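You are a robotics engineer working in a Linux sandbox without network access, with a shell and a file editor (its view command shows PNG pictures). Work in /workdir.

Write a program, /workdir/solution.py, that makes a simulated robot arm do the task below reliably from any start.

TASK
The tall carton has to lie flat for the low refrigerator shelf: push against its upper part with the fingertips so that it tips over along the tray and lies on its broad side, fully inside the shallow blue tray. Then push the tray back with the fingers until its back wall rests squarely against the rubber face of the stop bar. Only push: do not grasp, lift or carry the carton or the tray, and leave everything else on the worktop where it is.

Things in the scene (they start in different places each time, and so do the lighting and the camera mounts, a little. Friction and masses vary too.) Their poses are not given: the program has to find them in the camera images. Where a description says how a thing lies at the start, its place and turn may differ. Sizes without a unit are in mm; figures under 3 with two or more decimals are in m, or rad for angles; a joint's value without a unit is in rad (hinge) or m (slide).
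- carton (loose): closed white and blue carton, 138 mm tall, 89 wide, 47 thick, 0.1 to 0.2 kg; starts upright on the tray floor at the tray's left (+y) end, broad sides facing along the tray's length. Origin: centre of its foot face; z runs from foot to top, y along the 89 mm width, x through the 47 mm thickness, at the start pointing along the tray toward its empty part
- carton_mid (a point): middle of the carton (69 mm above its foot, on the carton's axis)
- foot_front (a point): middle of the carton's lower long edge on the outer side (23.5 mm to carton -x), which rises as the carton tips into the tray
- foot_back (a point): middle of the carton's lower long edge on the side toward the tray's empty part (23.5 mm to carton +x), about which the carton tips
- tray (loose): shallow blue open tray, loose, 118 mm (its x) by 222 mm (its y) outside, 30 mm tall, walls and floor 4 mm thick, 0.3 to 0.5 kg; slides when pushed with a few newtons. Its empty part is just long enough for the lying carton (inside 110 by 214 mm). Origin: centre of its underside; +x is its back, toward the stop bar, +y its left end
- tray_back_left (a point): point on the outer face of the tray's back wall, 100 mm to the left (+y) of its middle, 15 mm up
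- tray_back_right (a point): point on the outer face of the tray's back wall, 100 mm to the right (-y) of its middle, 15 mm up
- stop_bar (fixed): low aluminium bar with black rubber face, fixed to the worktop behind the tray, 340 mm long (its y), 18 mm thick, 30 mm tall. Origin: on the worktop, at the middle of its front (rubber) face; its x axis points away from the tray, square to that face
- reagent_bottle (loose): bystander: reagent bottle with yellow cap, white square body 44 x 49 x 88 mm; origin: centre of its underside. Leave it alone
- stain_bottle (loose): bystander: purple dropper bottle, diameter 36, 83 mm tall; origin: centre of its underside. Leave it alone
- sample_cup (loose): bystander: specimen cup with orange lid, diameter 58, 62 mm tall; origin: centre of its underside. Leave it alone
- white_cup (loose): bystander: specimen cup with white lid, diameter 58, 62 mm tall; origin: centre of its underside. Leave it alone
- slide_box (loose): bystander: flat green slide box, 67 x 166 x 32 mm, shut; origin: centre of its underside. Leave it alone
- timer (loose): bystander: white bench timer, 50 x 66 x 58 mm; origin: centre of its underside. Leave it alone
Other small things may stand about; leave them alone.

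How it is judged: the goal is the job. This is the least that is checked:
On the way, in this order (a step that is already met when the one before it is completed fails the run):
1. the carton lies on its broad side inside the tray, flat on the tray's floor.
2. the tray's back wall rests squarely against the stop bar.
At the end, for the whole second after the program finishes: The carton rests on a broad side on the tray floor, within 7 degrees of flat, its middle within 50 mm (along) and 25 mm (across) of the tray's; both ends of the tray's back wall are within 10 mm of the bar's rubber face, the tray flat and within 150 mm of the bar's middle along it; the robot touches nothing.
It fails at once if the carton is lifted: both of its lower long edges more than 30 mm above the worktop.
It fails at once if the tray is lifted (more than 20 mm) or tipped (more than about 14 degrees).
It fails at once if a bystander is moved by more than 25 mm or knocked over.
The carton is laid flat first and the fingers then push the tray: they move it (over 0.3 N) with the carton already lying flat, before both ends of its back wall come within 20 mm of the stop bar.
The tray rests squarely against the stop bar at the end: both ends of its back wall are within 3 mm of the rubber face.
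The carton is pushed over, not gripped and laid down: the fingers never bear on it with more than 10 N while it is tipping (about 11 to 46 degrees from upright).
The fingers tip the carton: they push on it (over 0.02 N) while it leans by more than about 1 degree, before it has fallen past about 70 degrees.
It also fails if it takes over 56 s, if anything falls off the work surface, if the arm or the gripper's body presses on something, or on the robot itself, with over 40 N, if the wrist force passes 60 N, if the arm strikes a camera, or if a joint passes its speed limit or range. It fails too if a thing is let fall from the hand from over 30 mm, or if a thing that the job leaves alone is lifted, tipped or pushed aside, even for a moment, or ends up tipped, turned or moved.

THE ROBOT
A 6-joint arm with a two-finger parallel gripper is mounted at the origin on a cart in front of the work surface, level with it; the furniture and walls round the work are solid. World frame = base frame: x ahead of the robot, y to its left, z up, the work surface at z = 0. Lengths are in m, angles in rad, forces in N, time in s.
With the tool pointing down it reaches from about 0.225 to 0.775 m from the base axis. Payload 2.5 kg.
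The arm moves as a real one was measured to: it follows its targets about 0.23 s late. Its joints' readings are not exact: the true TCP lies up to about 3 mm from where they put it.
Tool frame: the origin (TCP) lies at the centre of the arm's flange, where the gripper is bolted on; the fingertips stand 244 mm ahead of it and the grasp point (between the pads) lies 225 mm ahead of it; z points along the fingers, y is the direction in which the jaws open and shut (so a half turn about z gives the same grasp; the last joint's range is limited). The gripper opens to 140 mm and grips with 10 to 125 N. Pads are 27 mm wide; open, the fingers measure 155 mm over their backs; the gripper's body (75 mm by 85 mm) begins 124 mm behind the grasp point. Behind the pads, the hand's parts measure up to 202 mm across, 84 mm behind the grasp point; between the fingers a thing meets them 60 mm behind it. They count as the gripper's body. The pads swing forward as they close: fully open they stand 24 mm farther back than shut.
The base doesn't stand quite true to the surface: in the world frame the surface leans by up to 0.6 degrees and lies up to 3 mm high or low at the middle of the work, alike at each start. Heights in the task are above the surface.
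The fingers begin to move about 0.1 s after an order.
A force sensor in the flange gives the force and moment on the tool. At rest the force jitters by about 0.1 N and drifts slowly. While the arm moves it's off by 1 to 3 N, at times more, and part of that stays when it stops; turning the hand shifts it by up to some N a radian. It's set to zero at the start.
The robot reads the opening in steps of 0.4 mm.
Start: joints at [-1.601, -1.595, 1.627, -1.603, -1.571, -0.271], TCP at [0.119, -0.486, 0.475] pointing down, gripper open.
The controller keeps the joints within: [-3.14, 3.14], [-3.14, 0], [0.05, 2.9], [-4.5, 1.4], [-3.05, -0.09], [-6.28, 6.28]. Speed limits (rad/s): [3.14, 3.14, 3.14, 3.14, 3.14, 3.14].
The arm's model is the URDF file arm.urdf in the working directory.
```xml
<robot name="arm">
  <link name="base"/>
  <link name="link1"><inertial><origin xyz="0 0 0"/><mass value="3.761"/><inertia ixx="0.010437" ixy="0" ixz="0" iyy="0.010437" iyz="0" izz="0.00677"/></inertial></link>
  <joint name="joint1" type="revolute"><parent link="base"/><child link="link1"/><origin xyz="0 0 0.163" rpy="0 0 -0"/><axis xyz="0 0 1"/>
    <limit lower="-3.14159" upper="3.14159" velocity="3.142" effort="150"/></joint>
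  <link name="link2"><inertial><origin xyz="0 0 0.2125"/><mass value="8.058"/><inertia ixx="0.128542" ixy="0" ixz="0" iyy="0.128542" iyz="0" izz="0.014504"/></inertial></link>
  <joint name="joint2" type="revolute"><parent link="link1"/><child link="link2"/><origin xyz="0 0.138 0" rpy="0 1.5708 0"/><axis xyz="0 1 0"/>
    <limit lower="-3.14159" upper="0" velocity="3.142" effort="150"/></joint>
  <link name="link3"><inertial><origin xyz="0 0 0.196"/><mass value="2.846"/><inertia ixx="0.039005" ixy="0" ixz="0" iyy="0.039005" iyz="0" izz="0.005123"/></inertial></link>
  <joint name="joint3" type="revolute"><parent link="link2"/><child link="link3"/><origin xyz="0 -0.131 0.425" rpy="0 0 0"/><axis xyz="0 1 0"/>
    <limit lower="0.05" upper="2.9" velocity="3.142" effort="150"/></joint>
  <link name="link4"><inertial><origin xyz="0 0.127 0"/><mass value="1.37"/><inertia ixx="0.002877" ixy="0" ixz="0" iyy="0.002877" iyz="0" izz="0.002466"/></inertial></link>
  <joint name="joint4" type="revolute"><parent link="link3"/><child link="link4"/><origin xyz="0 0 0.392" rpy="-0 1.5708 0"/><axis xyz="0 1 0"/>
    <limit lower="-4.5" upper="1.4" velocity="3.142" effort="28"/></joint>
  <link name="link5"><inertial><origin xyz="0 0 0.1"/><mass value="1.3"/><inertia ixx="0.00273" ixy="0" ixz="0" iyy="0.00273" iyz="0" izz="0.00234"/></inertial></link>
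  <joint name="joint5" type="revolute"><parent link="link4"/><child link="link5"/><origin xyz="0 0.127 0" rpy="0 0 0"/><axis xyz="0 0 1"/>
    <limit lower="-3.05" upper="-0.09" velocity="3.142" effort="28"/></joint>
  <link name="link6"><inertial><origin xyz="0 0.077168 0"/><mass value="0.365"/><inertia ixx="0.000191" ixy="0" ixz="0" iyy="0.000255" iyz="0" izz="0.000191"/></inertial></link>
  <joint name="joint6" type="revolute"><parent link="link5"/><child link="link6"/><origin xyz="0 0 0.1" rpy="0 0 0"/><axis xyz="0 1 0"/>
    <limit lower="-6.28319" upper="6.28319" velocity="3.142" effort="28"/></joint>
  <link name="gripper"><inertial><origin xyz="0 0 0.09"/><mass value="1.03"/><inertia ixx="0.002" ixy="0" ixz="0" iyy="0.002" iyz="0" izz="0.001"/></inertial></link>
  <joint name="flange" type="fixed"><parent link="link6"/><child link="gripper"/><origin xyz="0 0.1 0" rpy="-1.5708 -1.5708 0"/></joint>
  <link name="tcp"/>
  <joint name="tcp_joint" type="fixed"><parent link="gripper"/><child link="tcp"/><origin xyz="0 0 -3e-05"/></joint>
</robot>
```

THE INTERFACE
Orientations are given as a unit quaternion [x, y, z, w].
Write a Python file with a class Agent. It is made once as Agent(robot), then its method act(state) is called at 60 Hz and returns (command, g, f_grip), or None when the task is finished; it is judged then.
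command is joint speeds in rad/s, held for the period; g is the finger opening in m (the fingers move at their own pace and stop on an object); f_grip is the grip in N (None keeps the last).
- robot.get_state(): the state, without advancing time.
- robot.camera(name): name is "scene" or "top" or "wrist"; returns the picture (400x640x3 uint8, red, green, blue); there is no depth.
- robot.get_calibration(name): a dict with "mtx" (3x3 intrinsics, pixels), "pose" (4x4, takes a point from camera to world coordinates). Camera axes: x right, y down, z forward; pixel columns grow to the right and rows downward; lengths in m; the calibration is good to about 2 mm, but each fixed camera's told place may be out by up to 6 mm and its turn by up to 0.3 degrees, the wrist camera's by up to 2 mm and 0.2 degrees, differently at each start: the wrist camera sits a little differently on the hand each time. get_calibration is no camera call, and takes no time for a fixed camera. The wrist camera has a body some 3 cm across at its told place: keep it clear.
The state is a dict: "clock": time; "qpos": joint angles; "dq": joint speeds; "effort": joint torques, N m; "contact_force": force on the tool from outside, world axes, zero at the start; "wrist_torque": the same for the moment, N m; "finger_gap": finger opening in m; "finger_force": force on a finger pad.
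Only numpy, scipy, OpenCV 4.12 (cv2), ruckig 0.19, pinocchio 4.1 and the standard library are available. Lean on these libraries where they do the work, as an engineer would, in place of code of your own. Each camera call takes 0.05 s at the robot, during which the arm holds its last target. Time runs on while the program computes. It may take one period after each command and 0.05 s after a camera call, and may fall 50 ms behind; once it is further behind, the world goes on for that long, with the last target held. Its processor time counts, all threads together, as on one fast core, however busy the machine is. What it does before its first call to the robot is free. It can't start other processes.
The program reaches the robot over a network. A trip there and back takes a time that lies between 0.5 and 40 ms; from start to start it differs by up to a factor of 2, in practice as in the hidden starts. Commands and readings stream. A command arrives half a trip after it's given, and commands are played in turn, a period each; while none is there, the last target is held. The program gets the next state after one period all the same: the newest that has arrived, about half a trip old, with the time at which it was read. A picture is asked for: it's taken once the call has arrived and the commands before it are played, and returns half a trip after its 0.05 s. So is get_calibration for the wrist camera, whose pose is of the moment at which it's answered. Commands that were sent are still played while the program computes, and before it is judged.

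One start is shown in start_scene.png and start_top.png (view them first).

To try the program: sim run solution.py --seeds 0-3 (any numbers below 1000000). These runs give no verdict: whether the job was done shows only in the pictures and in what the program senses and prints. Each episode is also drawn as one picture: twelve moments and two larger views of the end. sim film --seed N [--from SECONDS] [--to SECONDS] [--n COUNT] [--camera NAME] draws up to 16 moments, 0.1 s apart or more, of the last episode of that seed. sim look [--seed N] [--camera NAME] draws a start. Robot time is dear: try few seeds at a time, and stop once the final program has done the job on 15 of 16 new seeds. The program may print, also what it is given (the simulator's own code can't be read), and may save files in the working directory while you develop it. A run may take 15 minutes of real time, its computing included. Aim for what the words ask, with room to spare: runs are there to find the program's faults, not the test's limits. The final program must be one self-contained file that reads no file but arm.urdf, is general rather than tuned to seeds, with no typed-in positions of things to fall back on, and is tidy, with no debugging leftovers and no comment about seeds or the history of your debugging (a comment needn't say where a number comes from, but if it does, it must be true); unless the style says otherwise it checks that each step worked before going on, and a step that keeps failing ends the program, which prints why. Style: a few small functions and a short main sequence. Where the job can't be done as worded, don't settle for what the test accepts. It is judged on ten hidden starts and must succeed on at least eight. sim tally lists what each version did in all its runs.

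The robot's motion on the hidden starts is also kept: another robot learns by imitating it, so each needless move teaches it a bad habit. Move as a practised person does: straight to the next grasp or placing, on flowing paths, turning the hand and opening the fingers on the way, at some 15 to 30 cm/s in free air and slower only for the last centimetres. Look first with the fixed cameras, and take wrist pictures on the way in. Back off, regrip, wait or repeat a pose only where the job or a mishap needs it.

View /workdir/start_scene.png

View /workdir/start_top.png

```bash
cd /workdir; ls -la; sim --help; sim run --help; sim look --help; sim film --help; nproc; python -V
```

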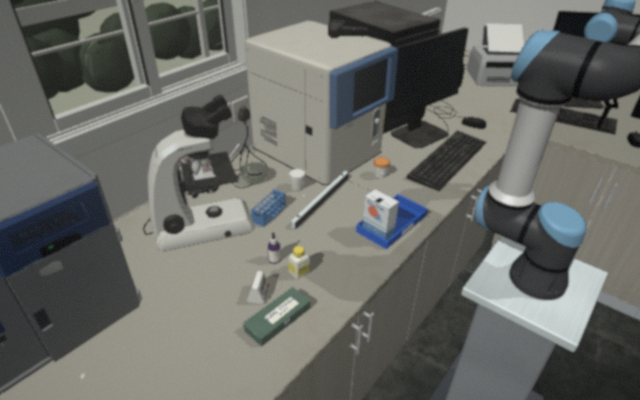

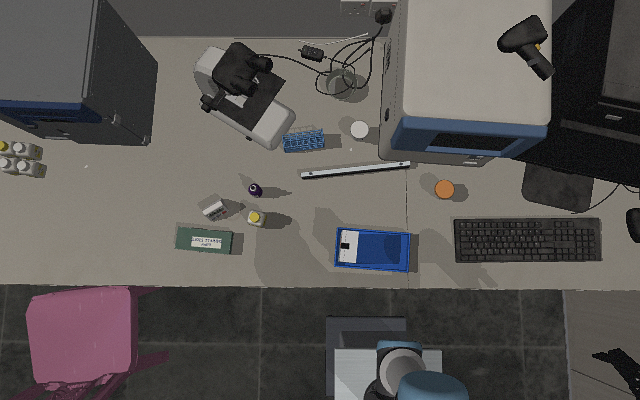

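```text
total 804
drwxr-xr-x  3 agent agent   4096 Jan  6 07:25 .
drwxr-xr-x 23 root  root    4096 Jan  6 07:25 ..
-rw-r--r--  1 agent agent   2853 Jan  1  1970 arm.urdf
drwxr-xr-x  2 agent agent   4096 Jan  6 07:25 pics
-rw-r--r--  1 agent agent 372039 Jan  1  1970 start_scene.png
-rw-r--r--  1 agent agent 431456 Jan  1  1970 start_top.png
usage: sim [-h] {run,look,film,tally} ...

positional arguments:
  {run,look,film,tally}

options:
  -h, --help            show this help message and exit
usage: sim run [-h] [--seeds SEEDS] [--film] program

positional arguments:
  program

options:
  -h, --help     show this help message and exit
  --seeds SEEDS
  --film
usage: sim look [-h] [--seed SEED] [--camera CAMERA]

options:
  -h, --help       show this help message and exit
  --seed SEED
  --camera CAMERA
usage: sim film [-h] [--seed SEED] [--from START] [--to STOP] [--n N]
                [--camera CAMERA]

options:
  -h, --help       show this help message and exit
  --seed SEED
  --from START
  --to STOP
  --n N
  --camera CAMERA
4
Python 3.13.15
```

```bash
cd /workdir; mkdir -p data; cat > probe.py <<'E'
import numpy as np, cv2, pickle, time, os, glob
class Agent:
    def __init__(s, robot):
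        s.r=robot
    def act(s, st):
        d={'st':st}
        for n in ('top','scene','wrist'):
            d[n]=(s.r.camera(n), s.r.get_calibration(n))
        k=len(glob.glob('data/p*.pkl'))
        pickle.dump(d,open(f'data/p{k}.pkl','wb'))
        if k==0:
            print(st)
            for n in ('top','scene','wrist'): print(n,d[n][1])
        return None
E
time sim run probe.py --seeds 0-7; ls data pics
```

```text
seed 0: ran (1.57 s)
  peaks (forces smoothed over 0.04 s; joint_speed as a share of its limit): {'wrist_N': 0.02, 'joint_speed': 0.0}
seed 1: ran (1.56 s)
  peaks (forces smoothed over 0.04 s; joint_speed as a share of its limit): {'wrist_N': 0.02, 'joint_speed': 0.0}
seed 2: ran (1.61 s)
  peaks (forces smoothed over 0.04 s; joint_speed as a share of its limit): {'wrist_N': 0.02, 'joint_speed': 0.0}
  printed:
    {'clock': 0.0, 'qpos': array([-1.601244, -1.594488,  1.627224, -1.603488, -1.570824, -0.27126 ]), 'dq': array([-0.00070481, -0.000424  ,  0.00093005,  0.0002024 ,  0.00065003,
           -0.00116593]), 'effort': array([ 1.01957999e-01, -2.22136421e+01, -2.37175910e+01, -2.67224612e+00,
            1.68619766e-02, -1.73707506e-02]), 'contact_force': array([0., 0., 0.]), 'wrist_torque': array([-8.90376225e-05,  8.42623146e-04,  6.35416597e-04]), 'finger_force': 0.0, 'finger_gap': 0.140049}
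    top {'mtx': array([[452.9744619 ,   0.        , 315.50449681],
           [  0.        , 452.9744619 , 199.49229833],
           [  0.        ,   0.        ,   1.        ]]), 'pose': array([[-0.02921503, -0.98911786,  0.14419548,  0.40549041],
           [-0.99949413,  0.03072107,  0.00822843,  0.19160679],
           [-0.01256873, -0.14388214, -0.98951501,  1.39962338],
           [ 0.        ,  0.        ,  0.        ,  1.        ]])}
    scene {'mtx': array([[461.58665875,   0.        , 321.15353401],
           [  0.        , 461.58665875, 208.99070646],
           [  0.        ,   0.        ,   1.        ]]), 'pose': array([[-0.79348165, -0.37951607,  0.4757672 , -0.07357901],
           [-0.60858371,  0.49021617, -0.6239503 ,  1.06505166],
           [ 0.00357039, -0.78463728, -0.61994483,  0.9358632 ],
           [ 0.        ,  0.        ,  0.        ,  1.        ]])}
    wrist {'mtx': array([[320.3226409 ,   0.        , 318.35538597],
           [  0.        , 320.3226409 , 198.48264139],
           [  0.        ,   0.        ,   1.        ]]), 'pose': array([[-9.71547741e-01, -2.29599793e-01, -5.81285008e-02,
             1.26470407e-01],
           [-2.36843466e-01,  9.42245783e-01,  2.36808060e-01,
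            -5.67468821e-01],
           [ 4.00253207e-04,  2.43837691e-01, -9.69815972e-01,
             4.55056064e-01],
           [ 0.00000000e+00,  0.00000000e+00,  0.00000000e+00,
             1.00000000e+00]])}
seed 3: ran (1.58 s)
  peaks (forces smoothed over 0.04 s; joint_speed as a share of its limit): {'wrist_N': 0.02, 'joint_speed': 0.0}
seed 4: ran (1.55 s)
  peaks (forces smoothed over 0.04 s; joint_speed as a share of its limit): {'wrist_N': 0.02, 'joint_speed': 0.0}
seed 5: ran (1.61 s)
  peaks (forces smoothed over 0.04 s; joint_speed as a share of its limit): {'wrist_N': 0.02, 'joint_speed': 0.0}
seed 6: ran (1.61 s)
  peaks (forces smoothed over 0.04 s; joint_speed as a share of its limit): {'wrist_N': 0.02, 'joint_speed': 0.0}
seed 7: ran (1.57 s)
  peaks (forces smoothed over 0.04 s; joint_speed as a share of its limit): {'wrist_N': 0.02, 'joint_speed': 0.0}
8 run
data:
p0.pkl
p1.pkl
p2.pkl
p3.pkl
p4.pkl
p5.pkl
p6.pkl
p7.pkl

pics:

real	0m27.612s
user	0m0.042s
sys	0m0.014s
```

```bash
cd /workdir; cat > v.py <<'E'
import pickle,cv2,numpy as np
D=[pickle.load(open(f'data/p{k}.pkl','rb')) for k in range(8)]
np.set_printoptions(precision=3,suppress=True)
for n,box in (('top',(230,110,500,310)),('scene',(230,120,500,320))):
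    ims=[cv2.resize(d[n][0][box[1]:box[3],box[0]:box[2],::-1],None,fx=2,fy=2,interpolation=cv2.INTER_CUBIC) for d in D]
    ims.append(ims[0]*0)
    cv2.imwrite(f'm_{n}.png',np.vstack([np.hstack(ims[i:i+3]) for i in (0,3,6)]))
    for d in D: print(n,d[n][1]['pose'][:3,3],d[n][1]['pose'][:3,2],d[n][1]['mtx'][0,0])
cv2.imwrite('m_w.png',D[0]['wrist'][0][...,::-1])
E
python v.py
```

View /workdir/m_top.png

View /workdir/m_scene.png

View /workdir/m_w.png

```text
top [0.405 0.192 1.4  ] [ 0.144  0.008 -0.99 ] 452.97446190457737
top [0.421 0.191 1.394] [ 0.131  0.008 -0.991] 452.97446190457737
top [0.419 0.199 1.371] [ 0.124 -0.001 -0.992] 452.97446190457737
top [0.419 0.21  1.375] [ 0.148  0.004 -0.989] 452.97446190457737
top [0.396 0.198 1.397] [ 0.156  0.001 -0.988] 452.97446190457737
top [0.421 0.198 1.367] [ 0.15  -0.004 -0.989] 452.97446190457737
top [0.404 0.179 1.398] [ 0.141  0.01  -0.99 ] 452.97446190457737
top [0.42  0.208 1.367] [ 0.131 -0.022 -0.991] 452.97446190457737
scene [-0.074  1.065  0.936] [ 0.476 -0.624 -0.62 ] 461.5866587526647
scene [-0.064  1.077  0.94 ] [ 0.479 -0.624 -0.617] 461.5866587526647
scene [-0.053  1.084  0.93 ] [ 0.485 -0.62  -0.617] 461.5866587526647
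scene [-0.069  1.065  0.927] [ 0.466 -0.634 -0.617] 461.5866587526647
scene [-0.062  1.093  0.929] [ 0.494 -0.631 -0.598] 461.5866587526647
scene [-0.057  1.087  0.952] [ 0.471 -0.625 -0.623] 461.5866587526647
scene [-0.051  1.093  0.953] [ 0.476 -0.63  -0.614] 461.5866587526647
scene [-0.083  1.072  0.924] [ 0.494 -0.634 -0.595] 461.5866587526647
```

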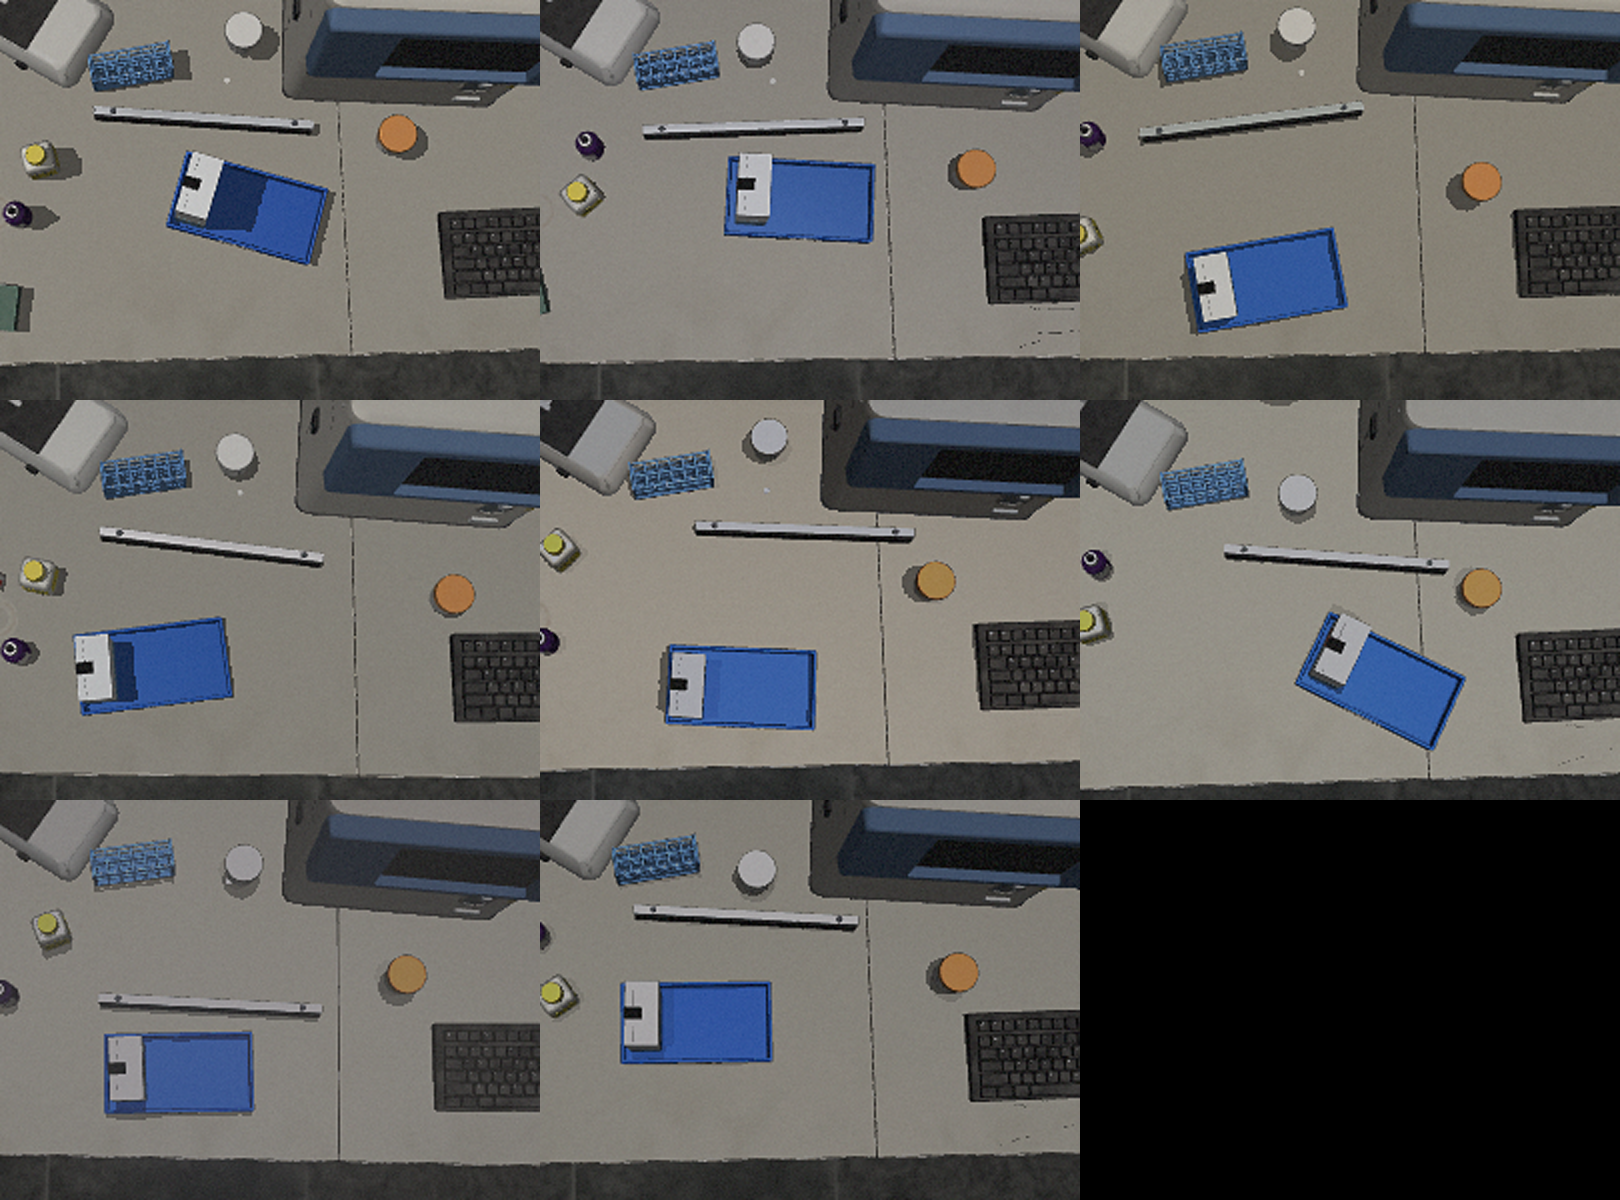

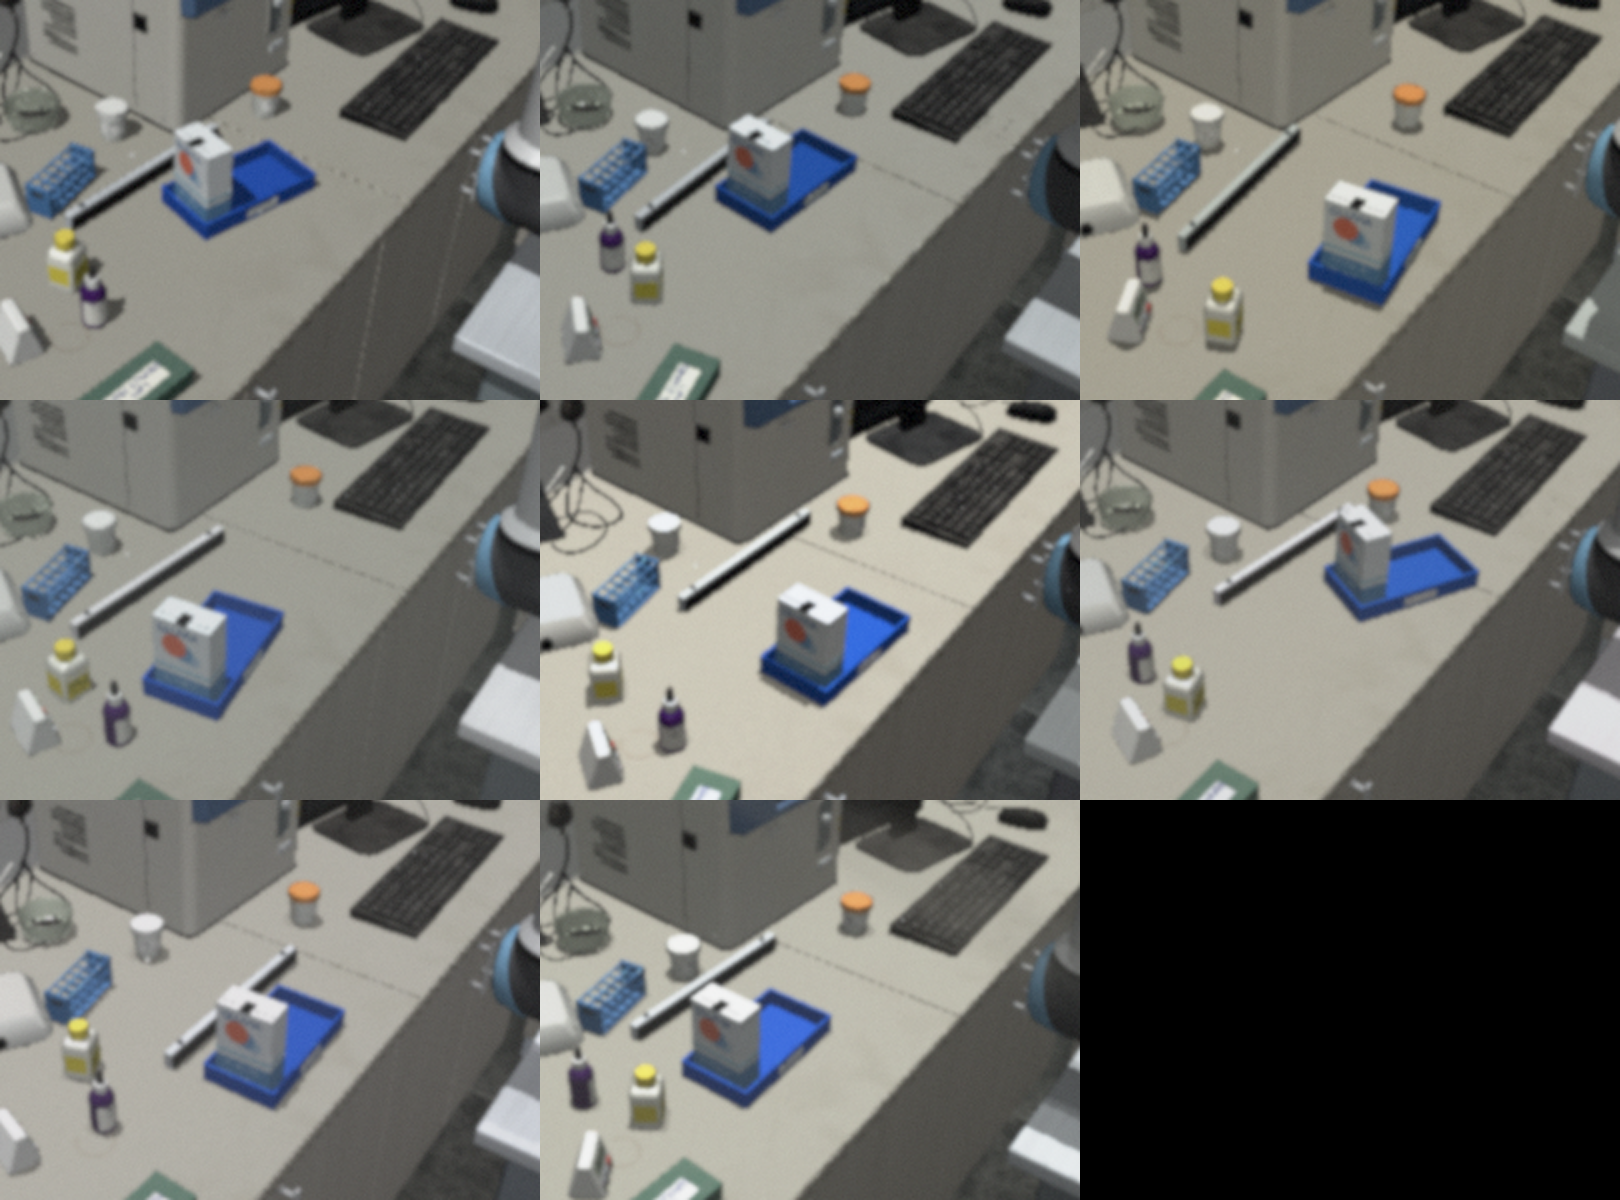

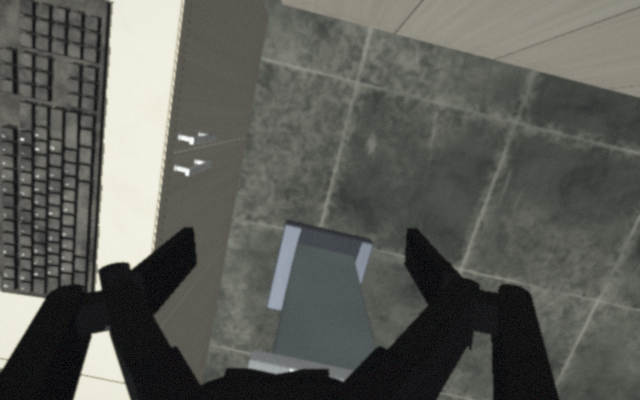

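```bash
cd /workdir; cat > v2.py <<'E'
import pickle,cv2,numpy as np, pinocchio as pin
np.set_printoptions(precision=4,suppress=True)
D=[pickle.load(open(f'data/p{k}.pkl','rb')) for k in range(8)]
def ortho(img,cal,z,x0,x1,y0,y1,res):
    T=np.linalg.inv(cal['pose']);P=cal['mtx']@T[:3]
    A=np.array([[0,-res,x1],[-res,0,y1],[0,0,z],[0,0,1]])
    return cv2.warpPerspective(img,P@A,(int((y1-y0)/res),int((x1-x0)/res)),flags=cv2.INTER_CUBIC|cv2.WARP_INVERSE_MAP)
ims=[ortho(*d['top'],.03,.33,.76,-.15,.37,.0007)[...,::-1] for d in (D[0],D[2],D[4],D[6])]
cv2.imwrite('m.png',np.vstack([np.hstack(ims[:2]),np.hstack(ims[2:])]))
m=pin.buildModelFromUrdf('arm.urdf');da=m.createData()
for d in D[:4]:
    pin.framesForwardKinematics(m,da,d['st']['qpos']);T=da.oMf[m.getFrameId('tcp')].homogeneous
    print(np.linalg.inv(T)@d['wrist'][1]['pose'])
print(T, m.nq)
for d in D:
    hsv=cv2.cvtColor(d['top'][0],cv2.COLOR_RGB2HSV)
    k=cv2.inRange(hsv,(100,120,25),(125,255,255))
    n,l,s,c=cv2.connectedComponentsWithStats(k)
    print([(s[i].tolist(),np.median(hsv[l==i],0).tolist()) for i in range(1,n) if s[i,4]>300])
E
python v2.py
```

View /workdir/m.png

```text
[[-0.0017 -0.9698 -0.2438  0.0812]
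 [ 1.     -0.0017 -0.      0.0125]
 [-0.0004 -0.2438  0.9698  0.02  ]
 [ 0.      0.      0.      1.    ]]
[[-0.0017 -0.9698 -0.2438  0.0812]
 [ 1.     -0.0018  0.      0.0125]
 [-0.0005 -0.2438  0.9698  0.02  ]
 [ 0.      0.      0.      1.    ]]
[[-0.0017 -0.9698 -0.2438  0.0812]
 [ 1.     -0.0017 -0.      0.0125]
 [-0.0004 -0.2438  0.9698  0.02  ]
 [ 0.      0.      0.      1.    ]]
[[-0.0017 -0.9698 -0.2438  0.0813]
 [ 1.     -0.0018 -0.      0.0125]
 [-0.0004 -0.2438  0.9698  0.02  ]
 [ 0.      0.      0.      1.    ]]
[[ 0.2385 -0.9711 -0.      0.1192]
 [-0.9711 -0.2385  0.0001 -0.4856]
 [-0.0001 -0.     -1.      0.4751]
 [ 0.      0.      0.      1.    ]] 6
[([274, 131, 43, 24, 357], [106.0, 126.0, 124.0]), ([313, 186, 81, 56, 2313], [110.0, 178.0, 150.0])]
[([277, 130, 42, 25, 446], [107.0, 128.0, 126.0]), ([322, 188, 76, 44, 2330], [110.0, 159.0, 157.0])]
[([283, 224, 81, 52, 2456], [109.0, 174.0, 157.0])]
[([280, 135, 43, 24, 424], [106.0, 126.0, 119.0]), ([270, 219, 76, 49, 2372], [110.0, 176.0, 151.0])]
[([0, 111, 86, 22, 648], [111.0, 136.0, 71.0]), ([274, 136, 43, 23, 378], [106.0, 127.0, 113.0]), ([293, 232, 75, 43, 2379], [109.0, 167.0, 166.0])]
[([0, 121, 83, 20, 572], [110.0, 135.0, 54.0]), ([270, 140, 44, 25, 491], [106.0, 128.0, 117.0]), ([338, 216, 85, 69, 2460], [109.0, 174.0, 166.0])]
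[([0, 96, 79, 23, 561], [111.0, 135.0, 64.0]), ([282, 226, 75, 41, 2266], [111.0, 150.0, 149.0])]
[([0, 103, 57, 21, 461], [111.0, 133.0, 67.0]), ([266, 128, 44, 24, 463], [106.0, 129.0, 106.0]), ([270, 201, 76, 41, 2414], [110.0, 177.0, 160.0])]
```

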